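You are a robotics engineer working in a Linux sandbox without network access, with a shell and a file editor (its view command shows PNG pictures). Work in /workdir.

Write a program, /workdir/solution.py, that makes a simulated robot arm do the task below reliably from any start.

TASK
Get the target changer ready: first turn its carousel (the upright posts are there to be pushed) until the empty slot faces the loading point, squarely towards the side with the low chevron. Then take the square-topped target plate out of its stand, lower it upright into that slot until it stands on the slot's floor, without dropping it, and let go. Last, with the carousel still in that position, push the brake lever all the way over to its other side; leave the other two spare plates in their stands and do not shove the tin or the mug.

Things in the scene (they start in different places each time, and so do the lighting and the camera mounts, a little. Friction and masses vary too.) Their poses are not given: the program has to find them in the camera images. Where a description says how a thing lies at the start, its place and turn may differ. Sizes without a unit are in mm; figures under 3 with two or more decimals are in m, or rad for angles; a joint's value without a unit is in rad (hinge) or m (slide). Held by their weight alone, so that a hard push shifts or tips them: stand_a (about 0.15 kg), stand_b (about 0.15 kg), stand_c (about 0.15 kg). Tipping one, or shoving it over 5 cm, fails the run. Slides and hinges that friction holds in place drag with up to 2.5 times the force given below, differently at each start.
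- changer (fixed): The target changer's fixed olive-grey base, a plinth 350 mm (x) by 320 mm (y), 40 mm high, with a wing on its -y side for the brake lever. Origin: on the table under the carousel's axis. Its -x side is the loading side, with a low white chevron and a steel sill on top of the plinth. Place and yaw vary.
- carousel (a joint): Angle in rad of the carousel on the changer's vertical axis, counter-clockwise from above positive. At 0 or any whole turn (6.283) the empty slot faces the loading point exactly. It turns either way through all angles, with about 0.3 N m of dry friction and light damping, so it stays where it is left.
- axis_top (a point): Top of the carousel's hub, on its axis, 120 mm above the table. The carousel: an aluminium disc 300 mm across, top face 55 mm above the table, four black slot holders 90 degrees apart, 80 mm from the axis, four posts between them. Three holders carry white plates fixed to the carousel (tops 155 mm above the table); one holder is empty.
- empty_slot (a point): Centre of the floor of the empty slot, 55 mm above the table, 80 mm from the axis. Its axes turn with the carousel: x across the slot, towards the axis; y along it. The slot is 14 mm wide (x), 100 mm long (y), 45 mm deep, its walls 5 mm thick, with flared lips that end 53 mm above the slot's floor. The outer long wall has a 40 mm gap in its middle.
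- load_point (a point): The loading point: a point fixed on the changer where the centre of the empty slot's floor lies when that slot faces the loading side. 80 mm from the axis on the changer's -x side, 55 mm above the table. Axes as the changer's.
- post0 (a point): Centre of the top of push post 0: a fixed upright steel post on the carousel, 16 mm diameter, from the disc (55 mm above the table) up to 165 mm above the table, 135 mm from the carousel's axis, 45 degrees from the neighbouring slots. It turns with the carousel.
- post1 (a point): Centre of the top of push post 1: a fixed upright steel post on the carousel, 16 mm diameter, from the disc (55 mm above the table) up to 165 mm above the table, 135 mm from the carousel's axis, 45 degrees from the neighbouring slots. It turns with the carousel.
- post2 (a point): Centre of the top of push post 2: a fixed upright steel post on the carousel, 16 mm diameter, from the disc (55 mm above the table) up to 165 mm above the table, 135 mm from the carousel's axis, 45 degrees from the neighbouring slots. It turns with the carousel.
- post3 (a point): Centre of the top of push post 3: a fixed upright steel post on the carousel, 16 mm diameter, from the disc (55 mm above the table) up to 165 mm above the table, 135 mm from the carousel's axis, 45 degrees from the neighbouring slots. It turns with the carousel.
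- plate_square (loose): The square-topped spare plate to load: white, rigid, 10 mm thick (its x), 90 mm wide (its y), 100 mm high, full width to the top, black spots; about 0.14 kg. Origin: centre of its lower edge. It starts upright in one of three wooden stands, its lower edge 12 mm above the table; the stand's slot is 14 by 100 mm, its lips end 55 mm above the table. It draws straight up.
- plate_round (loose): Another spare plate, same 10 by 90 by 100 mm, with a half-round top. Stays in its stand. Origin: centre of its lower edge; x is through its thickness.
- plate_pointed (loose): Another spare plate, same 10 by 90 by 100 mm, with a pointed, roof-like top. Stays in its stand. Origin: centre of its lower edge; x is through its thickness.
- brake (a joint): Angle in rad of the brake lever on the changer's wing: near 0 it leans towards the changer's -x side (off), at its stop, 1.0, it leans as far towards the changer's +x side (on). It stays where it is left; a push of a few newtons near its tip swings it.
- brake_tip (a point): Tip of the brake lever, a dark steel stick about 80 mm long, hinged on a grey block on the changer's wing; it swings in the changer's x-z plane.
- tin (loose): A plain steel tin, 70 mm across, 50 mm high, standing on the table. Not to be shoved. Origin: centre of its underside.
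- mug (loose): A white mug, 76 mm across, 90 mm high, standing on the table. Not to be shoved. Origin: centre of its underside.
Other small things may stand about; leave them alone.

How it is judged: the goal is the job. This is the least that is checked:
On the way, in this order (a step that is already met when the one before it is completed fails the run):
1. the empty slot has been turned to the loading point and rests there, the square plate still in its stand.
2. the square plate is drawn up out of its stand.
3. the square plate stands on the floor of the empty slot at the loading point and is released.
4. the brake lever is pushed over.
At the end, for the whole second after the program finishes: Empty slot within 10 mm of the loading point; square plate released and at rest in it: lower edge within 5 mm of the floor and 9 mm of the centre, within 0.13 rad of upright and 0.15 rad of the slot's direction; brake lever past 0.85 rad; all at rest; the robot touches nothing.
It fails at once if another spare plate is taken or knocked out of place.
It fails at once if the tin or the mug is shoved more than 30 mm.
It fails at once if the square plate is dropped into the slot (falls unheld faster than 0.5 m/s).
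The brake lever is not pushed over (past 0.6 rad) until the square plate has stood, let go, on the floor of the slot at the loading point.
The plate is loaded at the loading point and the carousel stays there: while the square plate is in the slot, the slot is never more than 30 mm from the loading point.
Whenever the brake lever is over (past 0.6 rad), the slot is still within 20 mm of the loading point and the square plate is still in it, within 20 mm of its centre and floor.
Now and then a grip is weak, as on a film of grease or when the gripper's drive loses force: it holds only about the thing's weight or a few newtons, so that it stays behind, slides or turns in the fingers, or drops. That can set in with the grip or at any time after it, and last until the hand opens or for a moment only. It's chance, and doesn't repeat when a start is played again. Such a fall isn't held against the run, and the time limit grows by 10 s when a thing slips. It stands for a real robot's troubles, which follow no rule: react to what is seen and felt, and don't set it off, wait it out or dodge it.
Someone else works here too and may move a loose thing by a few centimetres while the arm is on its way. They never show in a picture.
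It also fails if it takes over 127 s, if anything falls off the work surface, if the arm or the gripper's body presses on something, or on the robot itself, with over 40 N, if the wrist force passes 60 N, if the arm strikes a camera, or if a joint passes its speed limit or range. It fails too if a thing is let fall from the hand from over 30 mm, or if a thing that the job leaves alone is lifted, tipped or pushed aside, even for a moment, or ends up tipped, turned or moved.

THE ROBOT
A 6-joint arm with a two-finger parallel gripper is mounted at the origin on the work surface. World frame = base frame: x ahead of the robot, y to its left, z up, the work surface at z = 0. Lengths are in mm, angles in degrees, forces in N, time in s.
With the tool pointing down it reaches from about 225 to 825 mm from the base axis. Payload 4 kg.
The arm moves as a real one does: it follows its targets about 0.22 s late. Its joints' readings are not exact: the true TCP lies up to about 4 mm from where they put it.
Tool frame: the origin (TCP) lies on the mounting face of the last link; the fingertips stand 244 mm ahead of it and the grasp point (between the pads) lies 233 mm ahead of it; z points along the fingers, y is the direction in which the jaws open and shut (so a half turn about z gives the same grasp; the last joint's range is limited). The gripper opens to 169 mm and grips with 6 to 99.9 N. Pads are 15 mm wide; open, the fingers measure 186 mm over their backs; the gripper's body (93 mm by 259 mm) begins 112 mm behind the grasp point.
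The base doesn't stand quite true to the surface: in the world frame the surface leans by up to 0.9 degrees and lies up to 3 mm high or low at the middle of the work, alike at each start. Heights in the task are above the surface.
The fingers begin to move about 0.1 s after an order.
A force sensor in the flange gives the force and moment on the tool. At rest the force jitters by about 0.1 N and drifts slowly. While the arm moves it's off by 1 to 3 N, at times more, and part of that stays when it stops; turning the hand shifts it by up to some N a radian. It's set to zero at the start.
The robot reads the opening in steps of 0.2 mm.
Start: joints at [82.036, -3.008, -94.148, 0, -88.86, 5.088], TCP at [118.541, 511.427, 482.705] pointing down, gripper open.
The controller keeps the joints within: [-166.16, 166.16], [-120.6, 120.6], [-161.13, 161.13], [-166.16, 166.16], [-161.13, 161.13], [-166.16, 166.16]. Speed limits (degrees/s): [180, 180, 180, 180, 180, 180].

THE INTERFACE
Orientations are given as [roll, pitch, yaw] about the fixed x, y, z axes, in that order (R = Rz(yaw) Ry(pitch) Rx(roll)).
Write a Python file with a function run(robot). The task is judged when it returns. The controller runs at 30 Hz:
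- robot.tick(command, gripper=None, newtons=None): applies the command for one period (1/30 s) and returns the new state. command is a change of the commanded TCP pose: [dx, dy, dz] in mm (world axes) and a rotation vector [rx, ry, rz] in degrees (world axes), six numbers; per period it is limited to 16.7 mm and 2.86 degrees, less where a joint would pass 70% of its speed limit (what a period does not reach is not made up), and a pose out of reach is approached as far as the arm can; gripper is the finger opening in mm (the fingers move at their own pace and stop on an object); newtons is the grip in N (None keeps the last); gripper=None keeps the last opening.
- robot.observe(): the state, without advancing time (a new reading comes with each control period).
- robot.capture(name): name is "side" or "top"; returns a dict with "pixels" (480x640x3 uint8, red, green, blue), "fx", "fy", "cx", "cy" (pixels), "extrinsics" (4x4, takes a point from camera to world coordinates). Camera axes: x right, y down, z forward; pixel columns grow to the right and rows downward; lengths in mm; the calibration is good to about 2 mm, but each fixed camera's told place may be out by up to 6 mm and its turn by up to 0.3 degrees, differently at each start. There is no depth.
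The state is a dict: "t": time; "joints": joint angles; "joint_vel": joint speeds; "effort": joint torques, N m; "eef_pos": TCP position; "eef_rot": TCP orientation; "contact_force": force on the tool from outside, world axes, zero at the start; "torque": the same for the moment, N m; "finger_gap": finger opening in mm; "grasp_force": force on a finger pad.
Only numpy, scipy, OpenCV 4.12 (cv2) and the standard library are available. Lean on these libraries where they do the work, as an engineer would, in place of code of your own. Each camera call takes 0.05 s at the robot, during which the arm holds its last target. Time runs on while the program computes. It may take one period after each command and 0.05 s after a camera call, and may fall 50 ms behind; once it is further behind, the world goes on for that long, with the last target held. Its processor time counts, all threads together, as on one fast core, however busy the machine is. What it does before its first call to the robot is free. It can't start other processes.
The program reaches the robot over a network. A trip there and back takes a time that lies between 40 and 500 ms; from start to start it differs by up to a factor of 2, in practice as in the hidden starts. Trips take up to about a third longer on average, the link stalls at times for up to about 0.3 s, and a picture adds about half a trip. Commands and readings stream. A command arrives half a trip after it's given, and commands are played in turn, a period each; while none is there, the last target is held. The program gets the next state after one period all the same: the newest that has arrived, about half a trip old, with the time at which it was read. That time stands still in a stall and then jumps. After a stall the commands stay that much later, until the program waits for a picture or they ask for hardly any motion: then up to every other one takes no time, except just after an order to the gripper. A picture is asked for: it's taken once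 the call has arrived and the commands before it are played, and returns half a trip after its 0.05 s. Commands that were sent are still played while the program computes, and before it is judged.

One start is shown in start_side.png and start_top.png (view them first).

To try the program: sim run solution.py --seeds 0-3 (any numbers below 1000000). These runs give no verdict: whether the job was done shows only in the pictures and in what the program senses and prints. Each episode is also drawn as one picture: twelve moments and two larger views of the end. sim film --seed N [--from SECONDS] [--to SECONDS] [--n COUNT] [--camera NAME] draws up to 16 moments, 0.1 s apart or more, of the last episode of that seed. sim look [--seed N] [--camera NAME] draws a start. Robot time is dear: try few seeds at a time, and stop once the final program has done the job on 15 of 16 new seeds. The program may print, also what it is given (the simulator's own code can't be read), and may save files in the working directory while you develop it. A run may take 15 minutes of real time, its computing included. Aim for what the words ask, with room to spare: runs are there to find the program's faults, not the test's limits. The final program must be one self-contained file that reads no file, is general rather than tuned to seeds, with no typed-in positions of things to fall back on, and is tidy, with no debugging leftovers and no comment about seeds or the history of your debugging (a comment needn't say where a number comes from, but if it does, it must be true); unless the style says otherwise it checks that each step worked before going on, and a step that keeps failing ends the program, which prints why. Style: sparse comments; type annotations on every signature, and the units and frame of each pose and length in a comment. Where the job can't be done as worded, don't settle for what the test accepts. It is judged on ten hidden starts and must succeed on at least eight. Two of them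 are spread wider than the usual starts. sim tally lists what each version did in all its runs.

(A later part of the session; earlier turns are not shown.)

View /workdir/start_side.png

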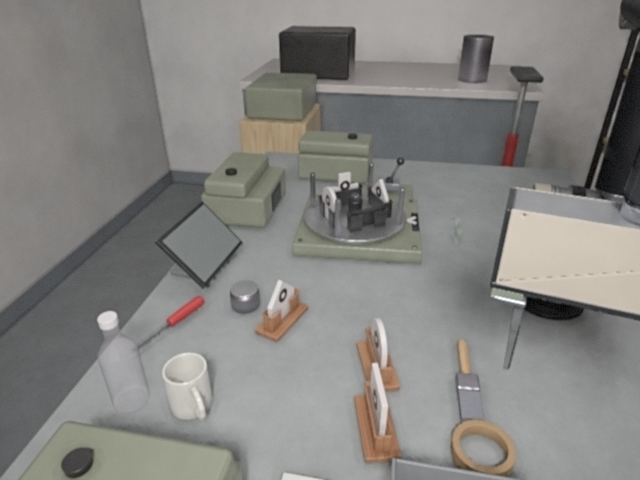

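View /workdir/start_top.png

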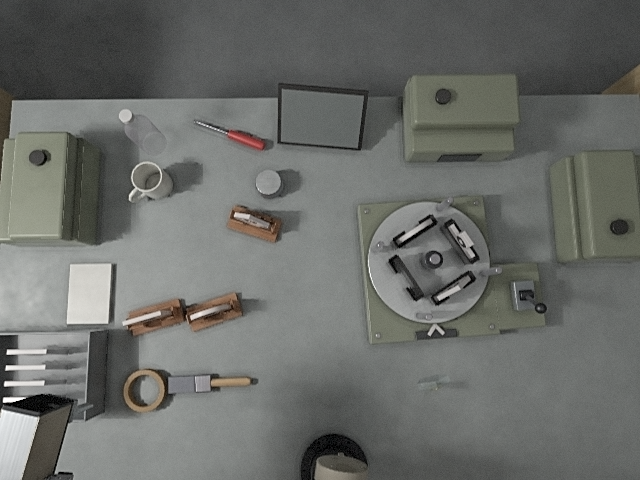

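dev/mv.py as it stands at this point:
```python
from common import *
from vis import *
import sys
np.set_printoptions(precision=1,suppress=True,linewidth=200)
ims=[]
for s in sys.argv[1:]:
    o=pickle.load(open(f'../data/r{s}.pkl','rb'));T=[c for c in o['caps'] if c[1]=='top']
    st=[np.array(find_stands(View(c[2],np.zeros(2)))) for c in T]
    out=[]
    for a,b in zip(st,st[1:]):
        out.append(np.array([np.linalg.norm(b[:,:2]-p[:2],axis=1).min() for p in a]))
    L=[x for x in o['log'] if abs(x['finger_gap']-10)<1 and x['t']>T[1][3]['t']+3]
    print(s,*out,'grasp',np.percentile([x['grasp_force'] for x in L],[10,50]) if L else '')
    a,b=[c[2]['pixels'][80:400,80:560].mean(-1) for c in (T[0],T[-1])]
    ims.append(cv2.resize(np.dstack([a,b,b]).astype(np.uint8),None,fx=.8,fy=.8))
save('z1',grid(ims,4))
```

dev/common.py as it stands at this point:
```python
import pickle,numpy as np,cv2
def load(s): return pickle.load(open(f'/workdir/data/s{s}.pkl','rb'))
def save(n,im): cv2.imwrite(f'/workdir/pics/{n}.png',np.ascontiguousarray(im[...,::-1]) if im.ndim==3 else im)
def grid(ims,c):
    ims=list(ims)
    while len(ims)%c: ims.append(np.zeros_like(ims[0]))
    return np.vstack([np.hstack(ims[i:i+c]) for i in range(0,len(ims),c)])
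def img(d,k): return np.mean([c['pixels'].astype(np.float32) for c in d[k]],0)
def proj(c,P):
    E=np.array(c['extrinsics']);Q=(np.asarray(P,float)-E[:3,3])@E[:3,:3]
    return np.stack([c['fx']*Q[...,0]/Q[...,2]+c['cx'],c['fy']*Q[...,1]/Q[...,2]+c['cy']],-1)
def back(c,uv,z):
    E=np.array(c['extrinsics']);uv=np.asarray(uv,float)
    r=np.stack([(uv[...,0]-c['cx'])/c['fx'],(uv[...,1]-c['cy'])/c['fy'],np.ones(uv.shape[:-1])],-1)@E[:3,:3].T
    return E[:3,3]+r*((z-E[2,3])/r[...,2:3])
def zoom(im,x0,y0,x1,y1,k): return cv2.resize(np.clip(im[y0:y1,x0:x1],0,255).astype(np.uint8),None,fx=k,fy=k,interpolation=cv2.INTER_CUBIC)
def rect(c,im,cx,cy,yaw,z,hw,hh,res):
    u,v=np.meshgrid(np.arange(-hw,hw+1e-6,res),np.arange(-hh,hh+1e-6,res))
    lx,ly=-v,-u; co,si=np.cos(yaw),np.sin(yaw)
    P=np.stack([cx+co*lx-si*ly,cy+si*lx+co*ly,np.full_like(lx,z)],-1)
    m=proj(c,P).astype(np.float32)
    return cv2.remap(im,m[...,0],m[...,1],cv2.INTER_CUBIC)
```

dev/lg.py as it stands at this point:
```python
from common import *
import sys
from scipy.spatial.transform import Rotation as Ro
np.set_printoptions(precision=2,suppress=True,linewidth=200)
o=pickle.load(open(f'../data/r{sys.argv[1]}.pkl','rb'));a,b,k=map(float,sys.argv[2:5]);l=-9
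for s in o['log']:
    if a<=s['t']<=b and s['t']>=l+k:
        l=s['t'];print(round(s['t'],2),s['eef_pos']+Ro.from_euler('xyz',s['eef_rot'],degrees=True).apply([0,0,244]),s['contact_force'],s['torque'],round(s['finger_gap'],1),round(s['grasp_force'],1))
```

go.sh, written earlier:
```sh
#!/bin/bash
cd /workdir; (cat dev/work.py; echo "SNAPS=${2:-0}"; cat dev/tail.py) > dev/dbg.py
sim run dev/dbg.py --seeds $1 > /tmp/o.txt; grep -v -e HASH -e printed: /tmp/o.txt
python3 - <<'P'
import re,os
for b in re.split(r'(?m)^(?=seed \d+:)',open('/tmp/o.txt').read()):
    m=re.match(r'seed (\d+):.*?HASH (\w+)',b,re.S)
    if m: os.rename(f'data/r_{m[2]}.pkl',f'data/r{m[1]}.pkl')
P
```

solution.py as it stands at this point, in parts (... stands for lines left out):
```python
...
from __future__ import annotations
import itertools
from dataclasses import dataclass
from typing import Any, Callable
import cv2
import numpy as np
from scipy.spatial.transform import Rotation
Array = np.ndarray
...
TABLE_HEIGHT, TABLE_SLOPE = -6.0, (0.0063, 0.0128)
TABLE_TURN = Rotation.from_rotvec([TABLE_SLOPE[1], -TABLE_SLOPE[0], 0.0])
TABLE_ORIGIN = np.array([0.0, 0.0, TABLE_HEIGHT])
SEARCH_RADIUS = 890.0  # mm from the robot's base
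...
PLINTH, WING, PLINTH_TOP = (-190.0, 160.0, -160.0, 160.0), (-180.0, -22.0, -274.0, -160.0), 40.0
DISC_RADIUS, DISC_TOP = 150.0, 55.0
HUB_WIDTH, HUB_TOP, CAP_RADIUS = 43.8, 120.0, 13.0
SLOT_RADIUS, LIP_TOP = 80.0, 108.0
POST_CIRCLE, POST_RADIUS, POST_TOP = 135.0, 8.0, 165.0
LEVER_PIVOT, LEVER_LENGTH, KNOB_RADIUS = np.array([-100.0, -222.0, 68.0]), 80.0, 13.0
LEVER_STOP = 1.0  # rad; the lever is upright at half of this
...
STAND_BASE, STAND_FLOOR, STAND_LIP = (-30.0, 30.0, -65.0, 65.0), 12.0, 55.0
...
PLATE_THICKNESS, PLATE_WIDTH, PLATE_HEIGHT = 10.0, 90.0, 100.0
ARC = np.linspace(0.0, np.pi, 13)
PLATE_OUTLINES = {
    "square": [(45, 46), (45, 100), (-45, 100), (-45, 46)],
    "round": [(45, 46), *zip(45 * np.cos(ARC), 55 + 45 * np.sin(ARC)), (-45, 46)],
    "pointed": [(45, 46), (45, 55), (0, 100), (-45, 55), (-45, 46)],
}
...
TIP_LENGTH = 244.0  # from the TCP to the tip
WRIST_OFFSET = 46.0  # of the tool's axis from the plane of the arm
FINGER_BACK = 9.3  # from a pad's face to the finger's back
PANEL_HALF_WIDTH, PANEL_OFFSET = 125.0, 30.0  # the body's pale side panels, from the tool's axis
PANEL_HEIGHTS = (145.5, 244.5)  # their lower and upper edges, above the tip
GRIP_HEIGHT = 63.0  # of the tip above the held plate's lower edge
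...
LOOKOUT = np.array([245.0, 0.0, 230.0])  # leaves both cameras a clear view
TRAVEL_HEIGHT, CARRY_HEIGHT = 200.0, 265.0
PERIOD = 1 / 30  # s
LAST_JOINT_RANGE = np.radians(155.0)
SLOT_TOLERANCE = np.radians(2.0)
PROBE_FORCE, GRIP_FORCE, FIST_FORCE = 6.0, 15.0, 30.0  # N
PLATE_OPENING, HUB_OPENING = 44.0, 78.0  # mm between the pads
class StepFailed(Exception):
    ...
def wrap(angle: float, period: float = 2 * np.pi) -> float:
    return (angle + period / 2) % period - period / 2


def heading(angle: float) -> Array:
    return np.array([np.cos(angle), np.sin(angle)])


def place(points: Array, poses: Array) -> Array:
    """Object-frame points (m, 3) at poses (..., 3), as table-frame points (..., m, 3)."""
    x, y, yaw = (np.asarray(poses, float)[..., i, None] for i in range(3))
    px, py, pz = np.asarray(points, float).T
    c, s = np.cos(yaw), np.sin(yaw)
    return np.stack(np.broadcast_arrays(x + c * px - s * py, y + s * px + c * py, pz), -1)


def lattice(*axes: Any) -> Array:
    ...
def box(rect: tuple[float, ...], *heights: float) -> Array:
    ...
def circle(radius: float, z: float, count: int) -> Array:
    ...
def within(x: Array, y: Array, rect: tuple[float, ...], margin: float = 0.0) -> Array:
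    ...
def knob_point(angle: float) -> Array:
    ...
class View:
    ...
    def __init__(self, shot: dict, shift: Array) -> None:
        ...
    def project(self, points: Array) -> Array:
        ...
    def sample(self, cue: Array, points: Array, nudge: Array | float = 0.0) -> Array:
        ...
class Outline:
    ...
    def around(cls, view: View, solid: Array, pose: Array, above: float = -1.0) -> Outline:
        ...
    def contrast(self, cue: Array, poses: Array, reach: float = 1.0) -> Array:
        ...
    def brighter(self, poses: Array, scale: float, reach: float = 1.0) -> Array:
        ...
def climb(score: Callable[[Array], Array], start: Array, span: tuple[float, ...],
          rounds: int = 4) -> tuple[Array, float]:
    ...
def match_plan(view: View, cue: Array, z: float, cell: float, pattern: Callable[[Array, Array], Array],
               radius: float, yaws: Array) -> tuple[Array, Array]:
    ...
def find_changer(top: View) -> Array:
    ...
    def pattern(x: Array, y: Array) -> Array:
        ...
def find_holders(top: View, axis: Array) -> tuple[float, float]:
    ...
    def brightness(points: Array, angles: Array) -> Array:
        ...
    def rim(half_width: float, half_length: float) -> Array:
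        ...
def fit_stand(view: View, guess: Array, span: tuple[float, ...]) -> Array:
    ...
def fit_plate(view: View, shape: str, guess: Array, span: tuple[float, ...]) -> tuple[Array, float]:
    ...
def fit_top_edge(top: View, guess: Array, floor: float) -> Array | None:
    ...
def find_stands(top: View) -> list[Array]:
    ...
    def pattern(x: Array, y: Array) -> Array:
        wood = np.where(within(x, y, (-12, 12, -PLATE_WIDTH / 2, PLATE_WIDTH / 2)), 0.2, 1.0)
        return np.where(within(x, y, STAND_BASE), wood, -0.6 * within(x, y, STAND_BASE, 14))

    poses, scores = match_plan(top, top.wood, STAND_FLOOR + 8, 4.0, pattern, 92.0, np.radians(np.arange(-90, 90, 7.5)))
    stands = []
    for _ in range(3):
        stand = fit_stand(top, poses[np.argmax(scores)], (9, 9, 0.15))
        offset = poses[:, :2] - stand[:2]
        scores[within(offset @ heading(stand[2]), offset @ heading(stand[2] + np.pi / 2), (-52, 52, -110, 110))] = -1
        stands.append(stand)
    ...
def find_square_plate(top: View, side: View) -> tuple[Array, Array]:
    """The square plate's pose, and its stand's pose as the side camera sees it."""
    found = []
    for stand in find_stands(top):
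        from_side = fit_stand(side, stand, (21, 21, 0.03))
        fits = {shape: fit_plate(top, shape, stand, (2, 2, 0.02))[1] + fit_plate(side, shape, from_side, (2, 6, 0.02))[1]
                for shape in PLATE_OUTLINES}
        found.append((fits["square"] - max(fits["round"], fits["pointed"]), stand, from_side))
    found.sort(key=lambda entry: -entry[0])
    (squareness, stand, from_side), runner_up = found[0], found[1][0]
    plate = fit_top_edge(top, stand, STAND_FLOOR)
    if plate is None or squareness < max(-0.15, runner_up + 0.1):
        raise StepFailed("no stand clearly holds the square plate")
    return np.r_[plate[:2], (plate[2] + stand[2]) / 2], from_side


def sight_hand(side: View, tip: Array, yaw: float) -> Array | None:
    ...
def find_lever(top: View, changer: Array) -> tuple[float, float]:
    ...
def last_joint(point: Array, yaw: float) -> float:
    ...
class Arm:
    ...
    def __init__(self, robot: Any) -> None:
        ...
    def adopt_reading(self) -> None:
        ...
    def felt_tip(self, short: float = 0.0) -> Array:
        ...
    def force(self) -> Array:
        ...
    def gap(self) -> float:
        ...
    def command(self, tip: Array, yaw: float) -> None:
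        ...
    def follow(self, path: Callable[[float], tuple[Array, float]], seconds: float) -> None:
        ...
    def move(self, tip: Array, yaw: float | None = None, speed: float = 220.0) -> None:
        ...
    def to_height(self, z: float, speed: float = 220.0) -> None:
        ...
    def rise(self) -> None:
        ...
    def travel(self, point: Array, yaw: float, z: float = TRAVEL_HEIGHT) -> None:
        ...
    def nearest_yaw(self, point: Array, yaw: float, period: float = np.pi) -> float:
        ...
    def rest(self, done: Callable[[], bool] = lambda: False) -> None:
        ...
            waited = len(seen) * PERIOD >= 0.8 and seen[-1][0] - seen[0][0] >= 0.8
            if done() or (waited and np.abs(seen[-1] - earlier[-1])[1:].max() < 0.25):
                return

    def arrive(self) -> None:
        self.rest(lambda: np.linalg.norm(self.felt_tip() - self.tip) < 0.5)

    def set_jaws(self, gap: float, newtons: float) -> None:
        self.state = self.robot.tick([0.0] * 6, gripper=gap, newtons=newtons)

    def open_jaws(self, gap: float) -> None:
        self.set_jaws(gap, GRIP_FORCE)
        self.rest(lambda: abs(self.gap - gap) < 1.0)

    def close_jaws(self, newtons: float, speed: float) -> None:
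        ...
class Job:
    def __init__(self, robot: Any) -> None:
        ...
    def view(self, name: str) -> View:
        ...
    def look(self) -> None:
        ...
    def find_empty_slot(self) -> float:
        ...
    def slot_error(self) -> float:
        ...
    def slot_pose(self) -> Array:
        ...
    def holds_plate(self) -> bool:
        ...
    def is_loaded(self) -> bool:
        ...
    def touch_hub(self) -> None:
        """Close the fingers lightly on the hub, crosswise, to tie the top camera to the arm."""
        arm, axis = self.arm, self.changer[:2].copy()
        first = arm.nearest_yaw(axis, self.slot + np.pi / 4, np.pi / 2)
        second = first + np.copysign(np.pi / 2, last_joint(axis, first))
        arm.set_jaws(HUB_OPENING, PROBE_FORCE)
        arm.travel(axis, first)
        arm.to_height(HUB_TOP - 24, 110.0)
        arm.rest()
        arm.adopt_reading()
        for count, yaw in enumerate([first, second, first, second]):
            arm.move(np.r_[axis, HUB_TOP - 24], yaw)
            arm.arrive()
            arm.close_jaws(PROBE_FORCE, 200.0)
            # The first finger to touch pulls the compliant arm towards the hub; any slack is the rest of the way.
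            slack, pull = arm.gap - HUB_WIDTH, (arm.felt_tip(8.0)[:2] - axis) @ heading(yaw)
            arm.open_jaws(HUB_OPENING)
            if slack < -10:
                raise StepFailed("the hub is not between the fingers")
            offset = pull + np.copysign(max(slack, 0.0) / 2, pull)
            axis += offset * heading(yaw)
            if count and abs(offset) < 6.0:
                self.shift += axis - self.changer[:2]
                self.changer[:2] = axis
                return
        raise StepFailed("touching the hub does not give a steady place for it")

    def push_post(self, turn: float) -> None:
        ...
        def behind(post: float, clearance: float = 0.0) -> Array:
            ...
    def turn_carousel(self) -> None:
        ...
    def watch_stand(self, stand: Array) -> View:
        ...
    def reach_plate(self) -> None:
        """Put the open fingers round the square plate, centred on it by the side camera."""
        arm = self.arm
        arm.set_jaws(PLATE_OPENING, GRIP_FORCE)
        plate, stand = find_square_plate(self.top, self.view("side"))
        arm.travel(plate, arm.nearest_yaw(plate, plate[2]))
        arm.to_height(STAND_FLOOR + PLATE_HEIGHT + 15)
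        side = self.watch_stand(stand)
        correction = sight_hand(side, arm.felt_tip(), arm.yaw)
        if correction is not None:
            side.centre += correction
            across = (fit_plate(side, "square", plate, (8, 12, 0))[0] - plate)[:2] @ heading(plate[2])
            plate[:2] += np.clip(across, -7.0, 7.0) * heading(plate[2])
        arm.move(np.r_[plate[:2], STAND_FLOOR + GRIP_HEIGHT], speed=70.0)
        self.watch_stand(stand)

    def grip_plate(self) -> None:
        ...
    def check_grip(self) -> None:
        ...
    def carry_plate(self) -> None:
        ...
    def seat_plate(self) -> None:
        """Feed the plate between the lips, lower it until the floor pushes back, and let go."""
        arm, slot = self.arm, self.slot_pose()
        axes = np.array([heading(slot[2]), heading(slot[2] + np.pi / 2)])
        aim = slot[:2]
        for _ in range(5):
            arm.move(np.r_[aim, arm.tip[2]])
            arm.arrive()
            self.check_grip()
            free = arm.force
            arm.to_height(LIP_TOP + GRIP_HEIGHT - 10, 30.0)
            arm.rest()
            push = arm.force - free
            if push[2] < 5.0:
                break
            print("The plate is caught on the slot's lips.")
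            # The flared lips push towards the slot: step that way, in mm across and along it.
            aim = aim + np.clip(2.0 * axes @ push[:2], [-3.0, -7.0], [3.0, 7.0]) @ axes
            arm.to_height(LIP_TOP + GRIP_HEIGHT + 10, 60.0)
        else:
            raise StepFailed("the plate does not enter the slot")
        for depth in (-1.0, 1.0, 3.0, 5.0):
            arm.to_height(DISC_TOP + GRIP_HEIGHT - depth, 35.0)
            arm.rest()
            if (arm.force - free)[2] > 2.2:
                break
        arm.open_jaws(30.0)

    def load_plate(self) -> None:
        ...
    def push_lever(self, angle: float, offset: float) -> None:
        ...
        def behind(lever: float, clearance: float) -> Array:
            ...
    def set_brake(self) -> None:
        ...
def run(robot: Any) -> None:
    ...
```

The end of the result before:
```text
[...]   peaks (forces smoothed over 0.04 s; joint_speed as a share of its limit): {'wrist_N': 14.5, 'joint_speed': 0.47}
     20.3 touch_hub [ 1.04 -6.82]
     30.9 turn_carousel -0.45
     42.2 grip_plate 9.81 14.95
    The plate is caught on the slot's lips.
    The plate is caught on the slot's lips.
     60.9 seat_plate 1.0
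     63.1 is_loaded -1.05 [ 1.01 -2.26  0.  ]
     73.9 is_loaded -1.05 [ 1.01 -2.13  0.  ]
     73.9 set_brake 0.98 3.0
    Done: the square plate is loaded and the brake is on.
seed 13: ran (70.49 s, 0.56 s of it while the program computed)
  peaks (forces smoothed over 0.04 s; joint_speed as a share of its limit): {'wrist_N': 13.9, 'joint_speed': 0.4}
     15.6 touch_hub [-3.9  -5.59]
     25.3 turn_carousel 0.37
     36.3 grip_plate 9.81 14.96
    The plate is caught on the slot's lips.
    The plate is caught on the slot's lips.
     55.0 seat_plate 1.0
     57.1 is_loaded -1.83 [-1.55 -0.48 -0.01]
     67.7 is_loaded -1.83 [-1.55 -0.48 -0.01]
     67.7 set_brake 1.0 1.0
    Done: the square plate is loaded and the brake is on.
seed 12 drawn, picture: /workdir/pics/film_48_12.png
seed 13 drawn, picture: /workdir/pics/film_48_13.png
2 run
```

```bash
cd /workdir/dev; for s in 110 144 159 171 101; do ./go.sh $s | grep -v -e drawn -e '^1 run'; done; python3 mv.py 110 144 159 171 101
```

View /workdir/pics/z1.png

```text
seed 110: ran (66.49 s, 0.76 s of it while the program computed)
  peaks (forces smoothed over 0.04 s; joint_speed as a share of its limit): {'wrist_N': 38.98, 'joint_speed': 0.39}
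     15.8 touch_hub [11.92 -3.55]
     26.6 turn_carousel -0.23
     37.7 grip_plate 9.81 14.94
     50.2 seat_plate -1.0
     52.5 is_loaded -0.23 [-0.75  4.93 -0.  ]
     63.4 is_loaded -0.23 [-0.75  4.99 -0.  ]
     63.4 set_brake 1.02 1.0
    Done: the square plate is loaded and the brake is on.
seed 144: ran (83.8 s, 1.09 s of it while the program computed)
  peaks (forces smoothed over 0.04 s; joint_speed as a share of its limit): {'wrist_N': 23.69, 'joint_speed': 0.37}
     14.7 touch_hub [ 8.51 -2.06]
     29.5 turn_carousel 1.37
     40.7 grip_plate 9.81 15.0
    Looking again: the plate slipped out of the fingers.
     45.1 is_loaded 1.37 None
     46.2 turn_carousel 1.37
     57.7 grip_plate 9.81 14.97
     69.6 seat_plate -1.0
     71.6 is_loaded 1.37 [-0.32  0.8   0.  ]
     81.1 is_loaded 1.37 [-0.32  0.8   0.  ]
     81.1 set_brake 1.0 1.0
    Done: the square plate is loaded and the brake is on.
seed 159: ran (65.68 s, 0.69 s of it while the program computed)
  peaks (forces smoothed over 0.04 s; joint_speed as a share of its limit): {'wrist_N': 26.79, 'joint_speed': 0.39}
     15.2 touch_hub [ 6.25 -2.19]
     27.1 turn_carousel -0.49
     37.8 grip_plate 9.81 14.97
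     49.9 seat_plate -1.0
     52.2 is_loaded -0.49 [-0.53  4.    0.01]
     63.0 is_loaded -0.49 [-0.53  4.    0.01]
     63.0 set_brake 1.02 2.0
    Done: the square plate is loaded and the brake is on.
seed 171: ran (60.63 s, 0.66 s of it while the program computed)
  peaks (forces smoothed over 0.04 s; joint_speed as a share of its limit): {'wrist_N': 17.71, 'joint_speed': 0.4}
     14.7 touch_hub [-0.39 -3.24]
     23.5 turn_carousel -0.13
     33.7 grip_plate 9.81 15.0
     45.5 seat_plate -1.0
     47.7 is_loaded -0.13 [0.13 1.68 0.02]
     57.9 is_loaded -0.13 [0.13 1.68 0.02]
     57.9 set_brake 0.98 3.0
    Done: the square plate is loaded and the brake is on.
seed 101: ran (59.95 s, 0.47 s of it while the program computed)
  peaks (forces smoothed over 0.04 s; joint_speed as a share of its limit): {'wrist_N': 13.73, 'joint_speed': 0.4}
     13.5 touch_hub [ 0.77 -3.88]
     25.4 turn_carousel -0.08
     34.2 grip_plate 9.81 14.97
     45.6 seat_plate -1.0
     47.8 is_loaded -0.08 [-0.53  5.12  0.02]
     57.5 is_loaded -0.08 [-0.53  5.12  0.02]
     57.5 set_brake 1.0 1.0
    Done: the square plate is loaded and the brake is on.
110 [0.5 0.6 0.2] [1.6 0.  0. ] [0.4 0.2 0. ] grasp [14.9 14.9]
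144 [0.1 0.2 0. ] [0.  1.7 0. ] [0.2 0.1 0.4] [0.2 3.3 0.3] [0. 0. 0.] grasp [15. 15.]
159 [0.3 0.3 0.2] [0.1 0.5 0.1] [0.  0.1 0. ] grasp [15. 15.]
171 [0.2 0.4 0.2] [0.2 0.2 1.3] [0.  0.1 0.2] grasp [15. 15.]
101 [0.2 0.  0.2] [0.6 0.2 0.2] [0.2 0.2 0. ] grasp [15. 15.]
```

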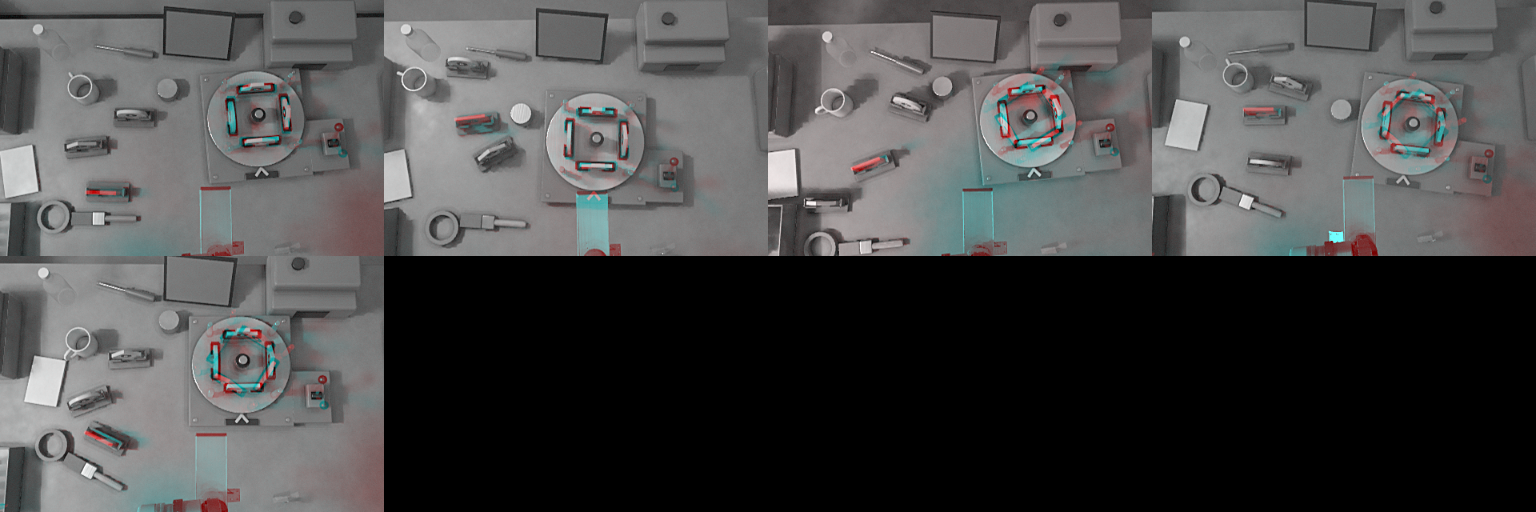

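```bash
cd /workdir/dev; python3 - <<'E'
import sys;sys.path.insert(0,'..')
from common import *
from solution import *
from scipy.spatial.transform import Rotation as Ro
np.set_printoptions(precision=1,suppress=True,linewidth=200)
R=[]
for s in (110,144,159,171,101,3,4,5,6,7,8):
    o=pickle.load(open(f'../data/r{s}.pkl','rb'));L=o['log'];F=np.array([np.linalg.norm(x['contact_force']) for x in L]);i=F.argmax()
    sh=o['msgs'][0][1][1];C=o['caps'];k=max(j for j,c in enumerate(C) if c[1]=='side')
    top=View(C[k-3][2],sh);plate,stand=find_square_plate(top,View(C[k-2][2],np.zeros(2)));side=View(C[k-1][2],np.zeros(2));st=C[k-1][3]
    tip=TABLE_TURN.inv().apply(st['eef_pos']+Ro.from_euler('xyz',st['eef_rot'],degrees=True).apply([0,0,244])-TABLE_ORIGIN)
    side.centre+=sight_hand(side,tip,plate[2]);d=(fit_plate(side,'square',plate,(8,12,0))[0]-plate)[:2]
    fin=[m[1][2] for m in o['msgs'] if m[1][0]=='is_loaded'][-1]
    R.append([d@heading(plate[2]+np.pi/2),fin[1]])
    print(s,'peak',round(L[i]['t'],1),F[i].round(1),L[i]['contact_force'],round(L[i]['finger_gap'],1),'plate',plate,'across',(d@heading(plate[2])).round(1),np.array(R[-1]))
R=np.array(R);print(R.mean(0),R.std(0),np.corrcoef(R.T)[0,1],(R[:,1]-.5*R[:,0]).std())
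E
python3 lg.py 110 7.5 16 .1 | awk 'NR<30 || NR>50'
```

```text
110 peak 10.2 44.4 [ 28.2 -21.2 -26.9] 43.8 plate [368.7 296.6  -0. ] across 6.1 [10.  5.]
144 peak 9.2 39.6 [ 31.9 -19.3 -13.3] 43.8 plate [595.5 318.    0.1] across 1.9 [7.7 0.8]
159 peak 9.7 19.0 [ 12.5  -3.5 -13.9] 49.1 plate [458.7 311.    0.3] across 2.5 [8.3 4. ]
171 peak 55.1 17.4 [-16.5   2.1   5. ] 0.4 plate [586.  260.3  -0. ] across 3.7 [3.9 1.7]
101 peak 12.2 20.9 [ 12.6 -13.8  -9.2] 43.6 plate [369.7 297.4  -0.4] across -0.8 [9.1 5.1]
3 peak 12.2 14.8 [ -6.2 -13.3   2. ] 43.8 plate [489.2 364.4   0.4] across 1.9 [1.8 0.8]
4 peak 9.5 27.7 [26.5 -0.6 -8.3] 43.6 plate [552.8 251.7  -0. ] across -1.8 [4.7 4.2]
5 peak 8.9 19.4 [16.6 -5.9 -8.2] 45.3 plate [661.9 280.2   0.1] across -0.8 [2.6 2.4]
6 peak 8.2 16.6 [14.1 -6.1 -6.3] 46.7 plate [378.  370.6   0.4] across 6.7 [8.2 2.9]
7 peak 8.4 19.8 [ 15.7  -6.9 -10. ] 43.8 plate [566.8 122.6   0.1] across 2.0 [4.3 1.2]
8 peak 18.9 15.5 [-0.1 13.3  8. ] 0.4 plate [505.9 475.4   0.4] across 2.0 [5.6 1.3]
[6.  2.7] [2.6 1.6] 0.6325243948659187 1.268145530179548
7.53 [ 583.29 -160.36   91.86] [-2.04 -1.39  0.42] [ 0.01 -0.05 -0.04] 78.0 0.0
7.62 [ 583.28 -160.37   91.83] [-2.18 -1.12  0.48] [ 0.01 -0.05 -0.03] 78.0 0.0
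7.72 [ 583.21 -160.35   91.53] [-1.86 -1.15  0.09] [ 0.02 -0.06 -0.03] 78.0 0.0
7.85 [ 583.18 -160.04   91.16] [-1.99 -1.06  0.29] [ 0.03 -0.06 -0.03] 78.0 0.0
7.95 [ 583.04 -159.64   91.12] [-1.99 -1.2   0.18] [ 0.01 -0.05 -0.04] 78.0 0.0
8.05 [ 582.81 -159.41   91.07] [-2.02 -1.23  0.09] [ 0.02 -0.05 -0.04] 78.0 0.0
8.17 [ 582.69 -159.25   91.09] [-1.89 -1.    0.09] [ 0.03 -0.03 -0.05] 78.0 0.0
8.27 [ 582.59 -159.18   91.07] [-1.85 -1.09  0.21] [ 0.02 -0.06 -0.04] 78.0 0.0
8.38 [ 582.54 -159.14   91.07] [-1.78 -1.23  0.04] [ 0.03 -0.05 -0.04] 78.0 0.0
8.47 [ 582.46 -159.12   90.98] [-2.17 -1.14  0.05] [ 0.02 -0.06 -0.04] 78.0 0.0
8.6 [ 582.34 -159.1    90.98] [-1.81 -1.33  0.07] [ 0.03 -0.07 -0.04] 78.0 0.0
8.7 [ 582.33 -159.07   91.16] [-1.99 -1.39  0.17] [ 0.03 -0.07 -0.04] 78.0 0.0
8.8 [ 582.28 -159.08   91.33] [-1.99 -1.32 -0.06] [ 0.02 -0.05 -0.04] 78.0 0.0
8.97 [ 582.3  -159.07   91.5 ] [-2.06 -1.19  0.03] [ 0.02 -0.06 -0.04] 71.9 0.0
9.07 [ 584.76 -161.44   91.48] [ 10.06  -5.83 -11.27] [-1.01 -2.87  0.11] 59.3 6.0
9.2 [ 585.16 -161.88   91.49] [ 7.79 -6.69 -8.65] [-1.51 -2.36 -0.09] 58.0 5.9
9.33 [ 585.19 -161.99   91.52] [ 8.61 -7.51 -9.07] [-1.5  -2.59 -0.08] 57.8 6.0
9.43 [ 585.18 -161.97   91.51] [ 8.22 -6.89 -8.32] [-1.47 -2.51 -0.07] 57.8 5.9
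9.53 [ 585.2  -161.98   91.51] [ 8.55 -7.08 -8.92] [-1.48 -2.61 -0.08] 57.8 6.0
9.63 [ 585.18 -161.97   91.5 ] [ 8.43 -7.18 -8.71] [-1.48 -2.57 -0.07] 57.8 6.0
9.77 [ 585.2  -161.97   91.5 ] [ 8.43 -7.25 -8.65] [-1.48 -2.57 -0.07] 57.8 6.0
9.89 [ 585.19 -161.95   91.51] [ 8.44 -7.04 -8.55] [-1.47 -2.57 -0.07] 57.8 6.0
9.99 [ 585.18 -161.98   91.51] [ 8.25 -7.2  -8.48] [-1.49 -2.57 -0.07] 57.8 6.0
10.12 [ 585.19 -161.98   91.51] [ 8.53 -7.17 -8.71] [-1.47 -2.57 -0.07] 57.8 6.0
10.22 [ 589.99 -166.86   91.53] [ 23.1  -16.36 -24.89] [-3.75 -5.96 -0.15] 43.8 14.7
10.32 [ 585.23 -162.5    91.55] [ 0.99 -1.59  1.71] [-0.01 -0.5  -0.03] 57.3 0.3
10.42 [ 580.96 -158.38   91.32] [-1.76  0.29  0.1 ] [ 0.21 -0.1  -0.02] 74.8 0.0
10.54 [ 581.6  -158.49   91.36] [-2.3  -1.54 -0.27] [ 0.03 -0.06 -0.04] 77.8 0.0
10.66 [ 582.25 -158.56   91.37] [-2.01 -1.65 -0.18] [ 0.02 -0.1  -0.05] 78.0 0.0
13.25 [ 589.27 -165.22   91.62] [-7.98  1.79 -0.39] [-0.09 -0.26 -0.21] 78.0 0.0
13.38 [ 589.73 -165.78   91.59] [-8.05  2.1  -0.2 ] [-0.1  -0.25 -0.21] 78.0 0.0
13.47 [ 589.89 -166.09   91.46] [-7.96  1.93  0.03] [-0.1  -0.24 -0.21] 78.0 0.0
13.59 [ 590.   -166.35   91.43] [-7.85  2.37  0.1 ] [-0.1  -0.25 -0.21] 78.0 0.0
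13.69 [ 590.05 -166.44   91.42] [-7.85  1.79  0.24] [-0.09 -0.24 -0.21] 78.0 0.0
13.8 [ 590.08 -166.46   91.41] [-7.78  1.81 -0.03] [-0.1  -0.25 -0.21] 78.0 0.0
13.9 [ 590.1  -166.47   91.41] [-7.9   2.04 -0.06] [-0.09 -0.23 -0.22] 78.0 0.0
14.02 [ 590.12 -166.48   91.43] [-7.98  2.05  0.01] [-0.1  -0.24 -0.21] 78.0 0.0
14.13 [ 590.12 -166.48   91.43] [-7.79  2.06 -0.55] [-0.1  -0.25 -0.21] 78.0 0.0
14.28 [ 590.12 -166.47   91.44] [-7.9   1.93 -0.14] [-0.09 -0.24 -0.2 ] 78.0 0.0
14.39 [ 590.14 -166.49   91.45] [-8.07  2.17  0.04] [-0.09 -0.25 -0.21] 62.1 0.0
14.49 [ 592.78 -163.81   91.39] [ 2.63 11.19 -4.81] [ 2.03 -2.71 -0.3 ] 47.7 6.2
14.61 [ 593.04 -163.57   91.39] [ 1.59  9.64 -4.51] [ 1.8  -2.57 -0.27] 47.1 6.0
14.71 [ 593.08 -163.51   91.38] [ 1.77  9.6  -4.29] [ 1.78 -2.6  -0.26] 46.9 6.0
14.81 [ 593.09 -163.5    91.37] [ 1.81  9.42 -4.37] [ 1.77 -2.61 -0.26] 46.9 6.0
14.93 [ 593.1  -163.48   91.37] [ 1.45  9.74 -4.64] [ 1.77 -2.6  -0.27] 46.9 6.0
15.03 [ 593.12 -163.47   91.39] [ 1.44  9.7  -4.57] [ 1.77 -2.61 -0.27] 46.9 6.0
15.15 [ 593.12 -163.49   91.41] [ 1.51  9.61 -4.43] [ 1.76 -2.61 -0.27] 46.9 6.0
15.25 [ 593.11 -163.48   91.38] [ 1.77  9.48 -4.54] [ 1.77 -2.6  -0.28] 46.9 6.0
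15.38 [ 593.08 -163.49   91.37] [ 1.82  9.62 -4.46] [ 1.77 -2.6  -0.27] 46.9 6.0
15.49 [ 594.17 -162.42   91.38] [ 3.99 13.7  -6.19] [ 2.66 -2.88 -0.24] 43.6 14.8
15.59 [ 592.52 -164.12   91.46] [-7.76  2.54 -0.56] [-0.08 -0.24 -0.2 ] 49.1 0.0
15.69 [ 589.42 -166.53   91.75] [-7.91  1.75  0.61] [-0.13 -0.23 -0.21] 70.2 0.0
15.79 [ 590.13 -166.92   91.76] [-8.16  2.05  0.16] [-0.13 -0.25 -0.22] 77.0 0.0
15.89 [ 590.63 -166.83   91.72] [-8.09  2.25 -0.05] [-0.13 -0.22 -0.22] 77.8 0.0
15.99 [ 590.56 -166.71   91.72] [-8.05  3.54 -0.24] [-0.02 -0.27 -0.21] 78.0 0.0
```

```bash
cd /workdir/dev; python3 - <<'E'
s=open('../solution.py').read()
def rep(a,b):
    global s
    assert s.count(a)==1,a
    s=s.replace(a,b)
rep("    def set_jaws(self, gap: float, newtons: float) -> None:","    def set_jaws(self, gap: float, newtons: float | None = None) -> None:")
rep("        self.set_jaws(gap, GRIP_FORCE)\n","        self.set_jaws(gap)\n")
rep("arm.close_jaws(PROBE_FORCE, 200.0)","arm.close_jaws(PROBE_FORCE, 90.0)")
rep('''            across = (fit_plate(side, "square", plate, (8, 12, 0))[0] - plate)[:2] @ heading(plate[2])
            plate[:2] += np.clip(across, -7.0, 7.0) * heading(plate[2])
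''','''            axes = ground_axes(plate[2])
            offset = axes @ (fit_plate(side, "square", plate, (8, 12, 0))[0] - plate)[:2]
            # This camera sees the plate nearly edge-on: it judges well across it, less well along it.
            plate[:2] += (np.clip(offset, -10.0, 10.0) * [1.0, 0.4]) @ axes
''')
rep('''def place(points''','''def ground_axes(yaw: float) -> Array:
    """Rows: the x and y directions of a frame turned by `yaw`."""
    return np.array([heading(yaw), heading(yaw + np.pi / 2)])


def place(points''')
rep('''        axes = np.array([heading(slot[2]), heading(slot[2] + np.pi / 2)])
        aim = slot[:2]
''','''        aim, axes = slot[:2], ground_axes(slot[2])
''')
rep('''        offset = poses[:, :2] - stand[:2]
        scores[within(offset @ heading(stand[2]), offset @ heading(stand[2] + np.pi / 2), (-52, 52, -110, 110))] = -1
''','''        x, y = ground_axes(stand[2]) @ (poses[:, :2] - stand[:2]).T
        scores[within(x, y, (-52, 52, -110, 110))] = -1
''')
rep('''        fits = {shape: fit_plate(top, shape, stand, (2, 2, 0.02))[1] + fit_plate(side, shape, from_side, (2, 6, 0.02))[1]
                for shape in PLATE_OUTLINES}''','''        fits = {shape: fit_plate(top, shape, stand, (2, 2, 0.02))[1]
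                + fit_plate(side, shape, from_side, (2, 6, 0.02))[1] for shape in PLATE_OUTLINES}''')
open('../solution.py','w').write(s)
E
for s in 110 101; do ./go.sh $s | grep -v -e drawn -e '^1 run'; done; python3 mv.py 110 101; awk 'length>120' ../solution.py
```

```text
seed 110: ran (67.04 s, 0.61 s of it while the program computed)
  peaks (forces smoothed over 0.04 s; joint_speed as a share of its limit): {'wrist_N': 16.05, 'joint_speed': 0.39}
     16.5 touch_hub [11.93 -3.64]
     27.3 turn_carousel -0.43
     38.4 grip_plate 9.81 14.94
     50.9 seat_plate -1.0
     53.1 is_loaded -0.23 [-0.21  0.99  0.  ]
     64.0 is_loaded -0.23 [-0.3   0.93  0.  ]
     64.0 set_brake 1.02 2.0
    Done: the square plate is loaded and the brake is on.
seed 101: ran (61.13 s, 0.62 s of it while the program computed)
  peaks (forces smoothed over 0.04 s; joint_speed as a share of its limit): {'wrist_N': 14.42, 'joint_speed': 0.39}
     14.3 touch_hub [ 0.77 -3.88]
     26.2 turn_carousel -0.08
     35.4 grip_plate 9.81 14.98
     46.8 seat_plate -1.0
     49.0 is_loaded -0.28 [-0.23  1.55  0.01]
     58.8 is_loaded -0.08 [-0.23  1.39  0.02]
     58.8 set_brake 1.0 1.0
    Done: the square plate is loaded and the brake is on.
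110 [0.3 0.6 0.2] [1.9 0.2 0. ] [0.2 0.2 0. ] grasp [14.9 14.9]
101 [0.  0.  0.2] [0.6 0.1 0.2] [0.1 0.1 0.2] grasp [15. 15.]
```

```bash
cd /workdir; sim run solution.py --seeds 2000-2007 | tee /tmp/f1.txt | grep -v -e printed: -e drawn
```

```text
seed 2000: ran (70.67 s, 0.41 s of it while the program computed)
  peaks (forces smoothed over 0.04 s; joint_speed as a share of its limit): {'wrist_N': 10.76, 'joint_speed': 0.4}
    Done: the square plate is loaded and the brake is on.
seed 2001: ran (73.22 s, 0.47 s of it while the program computed)
  peaks (forces smoothed over 0.04 s; joint_speed as a share of its limit): {'wrist_N': 16.04, 'joint_speed': 0.41}
    Done: the square plate is loaded and the brake is on.
seed 2002: ran (73.08 s, 0.45 s of it while the program computed)
  peaks (forces smoothed over 0.04 s; joint_speed as a share of its limit): {'wrist_N': 15.17, 'joint_speed': 0.45}
    Poor grip: 10.0 mm, 6.3 N.
    Done: the square plate is loaded and the brake is on.
seed 2003: ran (77.56 s, 0.46 s of it while the program computed)
  peaks (forces smoothed over 0.04 s; joint_speed as a share of its limit): {'wrist_N': 17.77, 'joint_speed': 0.4}
    Done: the square plate is loaded and the brake is on.
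seed 2004: ran (66.72 s, 0.42 s of it while the program computed)
  peaks (forces smoothed over 0.04 s; joint_speed as a share of its limit): {'wrist_N': 13.4, 'joint_speed': 0.49}
    Done: the square plate is loaded and the brake is on.
seed 2005: ran (67.2 s, 0.38 s of it while the program computed)
  peaks (forces smoothed over 0.04 s; joint_speed as a share of its limit): {'wrist_N': 10.02, 'joint_speed': 0.4}
    Done: the square plate is loaded and the brake is on.
seed 2006: ran (61.95 s, 0.51 s of it while the program computed)
  peaks (forces smoothed over 0.04 s; joint_speed as a share of its limit): {'wrist_N': 11.28, 'joint_speed': 0.44}
    Done: the square plate is loaded and the brake is on.
seed 2007: ran (65.06 s, 0.54 s of it while the program computed)
  peaks (forces smoothed over 0.04 s; joint_speed as a share of its limit): {'wrist_N': 17.31, 'joint_speed': 0.4}
    Done: the square plate is loaded and the brake is on.
8 run
```

```bash
cd /workdir; sim run solution.py --seeds 2008-2015 | tee /tmp/f2.txt | grep -v -e printed: -e drawn; cd dev; python3 - <<'E'
from common import *
import re
fs=re.findall(r'seed (\d+) drawn, picture: (\S+)',open('/tmp/f1.txt').read()+open('/tmp/f2.txt').read());print(len(fs));ims=[]
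for s,f in fs:
    im=cv2.imread(f)[...,::-1];z=cv2.resize(im[675+80:675+380,70:550],None,fx=1.05,fy=1.05,interpolation=cv2.INTER_CUBIC);cv2.putText(z,s,(5,20),0,.7,(255,255,0),2);ims.append(z)
save('z1',grid(ims,4))
E
```

View /workdir/pics/z1.png

```text
seed 2008: ran (67.76 s, 0.48 s of it while the program computed)
  peaks (forces smoothed over 0.04 s; joint_speed as a share of its limit): {'wrist_N': 15.07, 'joint_speed': 0.4}
    Done: the square plate is loaded and the brake is on.
seed 2009: ran (71.27 s, 0.48 s of it while the program computed)
  peaks (forces smoothed over 0.04 s; joint_speed as a share of its limit): {'wrist_N': 13.73, 'joint_speed': 0.43}
    Done: the square plate is loaded and the brake is on.
seed 2010: ran (69.04 s, 0.42 s of it while the program computed)
  peaks (forces smoothed over 0.04 s; joint_speed as a share of its limit): {'wrist_N': 15.57, 'joint_speed': 0.41}
    Done: the square plate is loaded and the brake is on.
seed 2011: ran (64.08 s, 0.52 s of it while the program computed)
  peaks (forces smoothed over 0.04 s; joint_speed as a share of its limit): {'wrist_N': 10.75, 'joint_speed': 0.39}
    Done: the square plate is loaded and the brake is on.
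seed 2012: ran (67.48 s, 0.45 s of it while the program computed)
  peaks (forces smoothed over 0.04 s; joint_speed as a share of its limit): {'wrist_N': 12.21, 'joint_speed': 0.4}
    Done: the square plate is loaded and the brake is on.
seed 2013: ran (61.61 s, 0.38 s of it while the program computed)
  peaks (forces smoothed over 0.04 s; joint_speed as a share of its limit): {'wrist_N': 11.97, 'joint_speed': 0.43}
    Done: the square plate is loaded and the brake is on.
seed 2014: ran (66.13 s, 0.5 s of it while the program computed)
  peaks (forces smoothed over 0.04 s; joint_speed as a share of its limit): {'wrist_N': 16.2, 'joint_speed': 0.39}
    Done: the square plate is loaded and the brake is on.
seed 2015: ran (65.27 s, 0.47 s of it while the program computed)
  peaks (forces smoothed over 0.04 s; joint_speed as a share of its limit): {'wrist_N': 11.44, 'joint_speed': 0.39}
    Done: the square plate is loaded and the brake is on.
8 run
16
```

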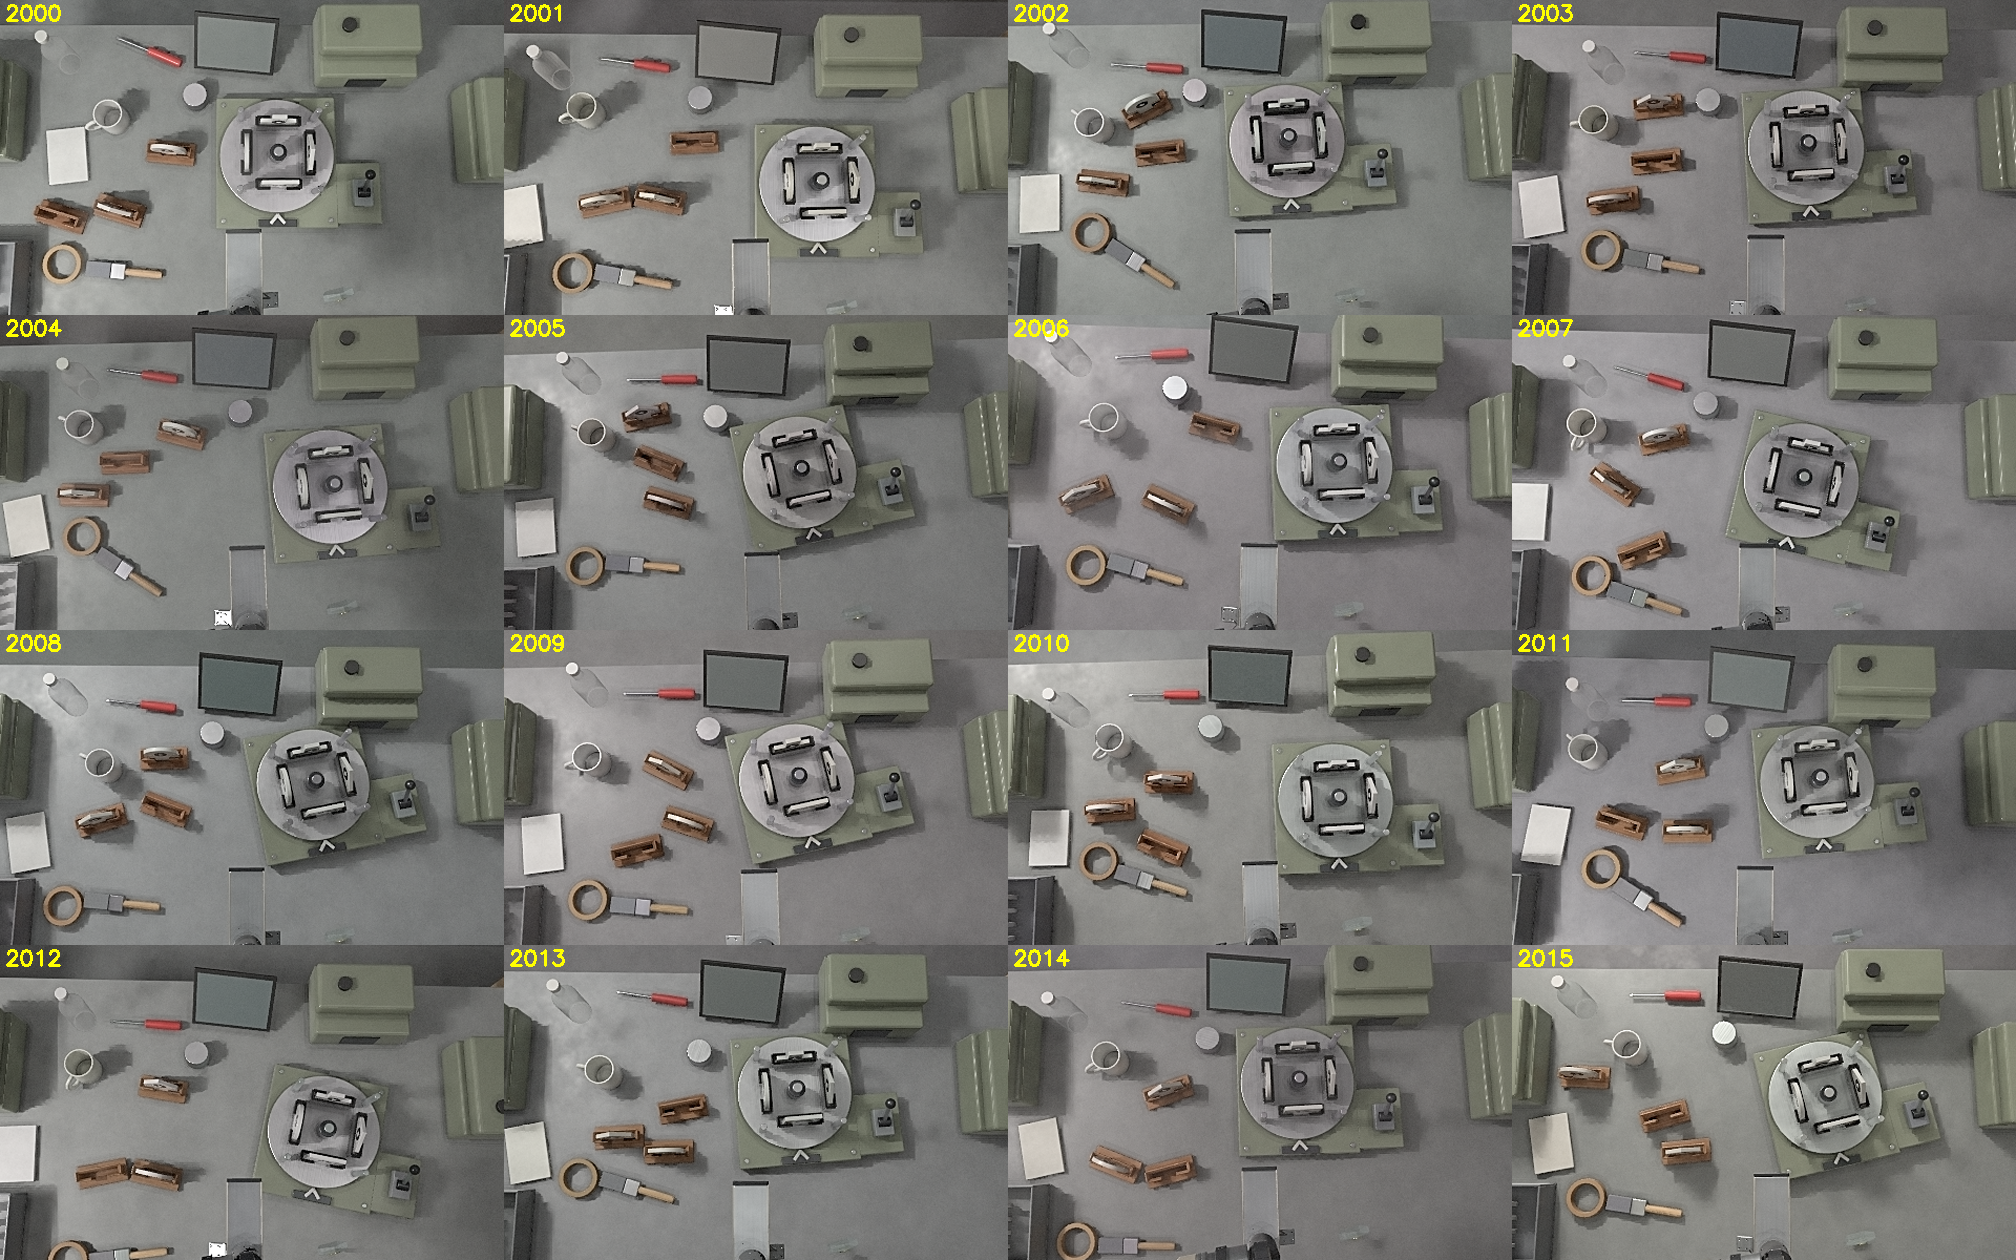

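```bash
cd /workdir; sim tally | tail -30; grep -n -i -E "dbg|snap|seed|pickle|open\(" solution.py; wc -l solution.py; python3 - <<'E'
import ast,re
s=open('solution.py').read();t=ast.parse(s)
print([f.name for f in ast.walk(t) if isinstance(f,ast.FunctionDef) and (f.returns is None or any(a.annotation is None and a.arg not in('self','cls') for a in f.args.args))])
print([n for n in set(re.findall(r'\b[A-Z][A-Z_]{2,}\b',s))|{f.name for f in ast.walk(t) if isinstance(f,ast.FunctionDef)} if len(re.findall(r'\b'+n+r'\b',s))<2])
E
```

```text
version 1, dev/grab.py: 2 runs, on seeds 0-1; peak wrist force 0 N, highest fall 0 mm, largest shift of a thing to be left alone 0 mm
version 2, dev/grab.py: 22 runs, on seeds 2-23; peak wrist force 0 N, highest fall 0 mm, largest shift of a thing to be left alone 0 mm
version 3, dev/ex1.py: 1 runs, on seeds 0; peak wrist force 32 N, highest fall 0 mm, largest shift of a thing to be left alone 0 mm
version 4, dev/dbg.py: 12 runs, on seeds 0-11; peak wrist force 17 N, highest fall 0 mm, largest shift of a thing to be left alone 8 mm
version 5, dev/dbg.py: 1 runs, on seeds 6; peak wrist force 8 N, highest fall 0 mm, largest shift of a thing to be left alone 8 mm
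version 6, dev/dbg.py: 6 runs, on seeds 3-8; peak wrist force 20 N, highest fall 0 mm, largest shift of a thing to be left alone 3 mm
version 7, dev/dbg.py: 2 runs, on seeds 12-13; peak wrist force 19 N, highest fall 0 mm, largest shift of a thing to be left alone 2 mm
version 8, dev/dbg.py: 2 runs, on seeds 12-13; peak wrist force 14 N, highest fall 0 mm, largest shift of a thing to be left alone 2 mm
version 9, dev/dbg.py: 5 runs, on seeds 101,110,144,159,171; peak wrist force 39 N, highest fall 0 mm, largest shift of a thing to be left alone 3 mm
version 10, dev/dbg.py: 2 runs, on seeds 101,110; peak wrist force 16 N, highest fall 0 mm, largest shift of a thing to be left alone 2 mm
version 11, solution.py as it stands: 16 runs, on seeds 2000-2015; peak wrist force 18 N, highest fall 0 mm, largest shift of a thing to be left alone 3 mm
678 solution.py
[]
['INTER_LINEAR', 'TCP', 'run', 'BORDER_REPLICATE', 'BORDER_CONSTANT']
```

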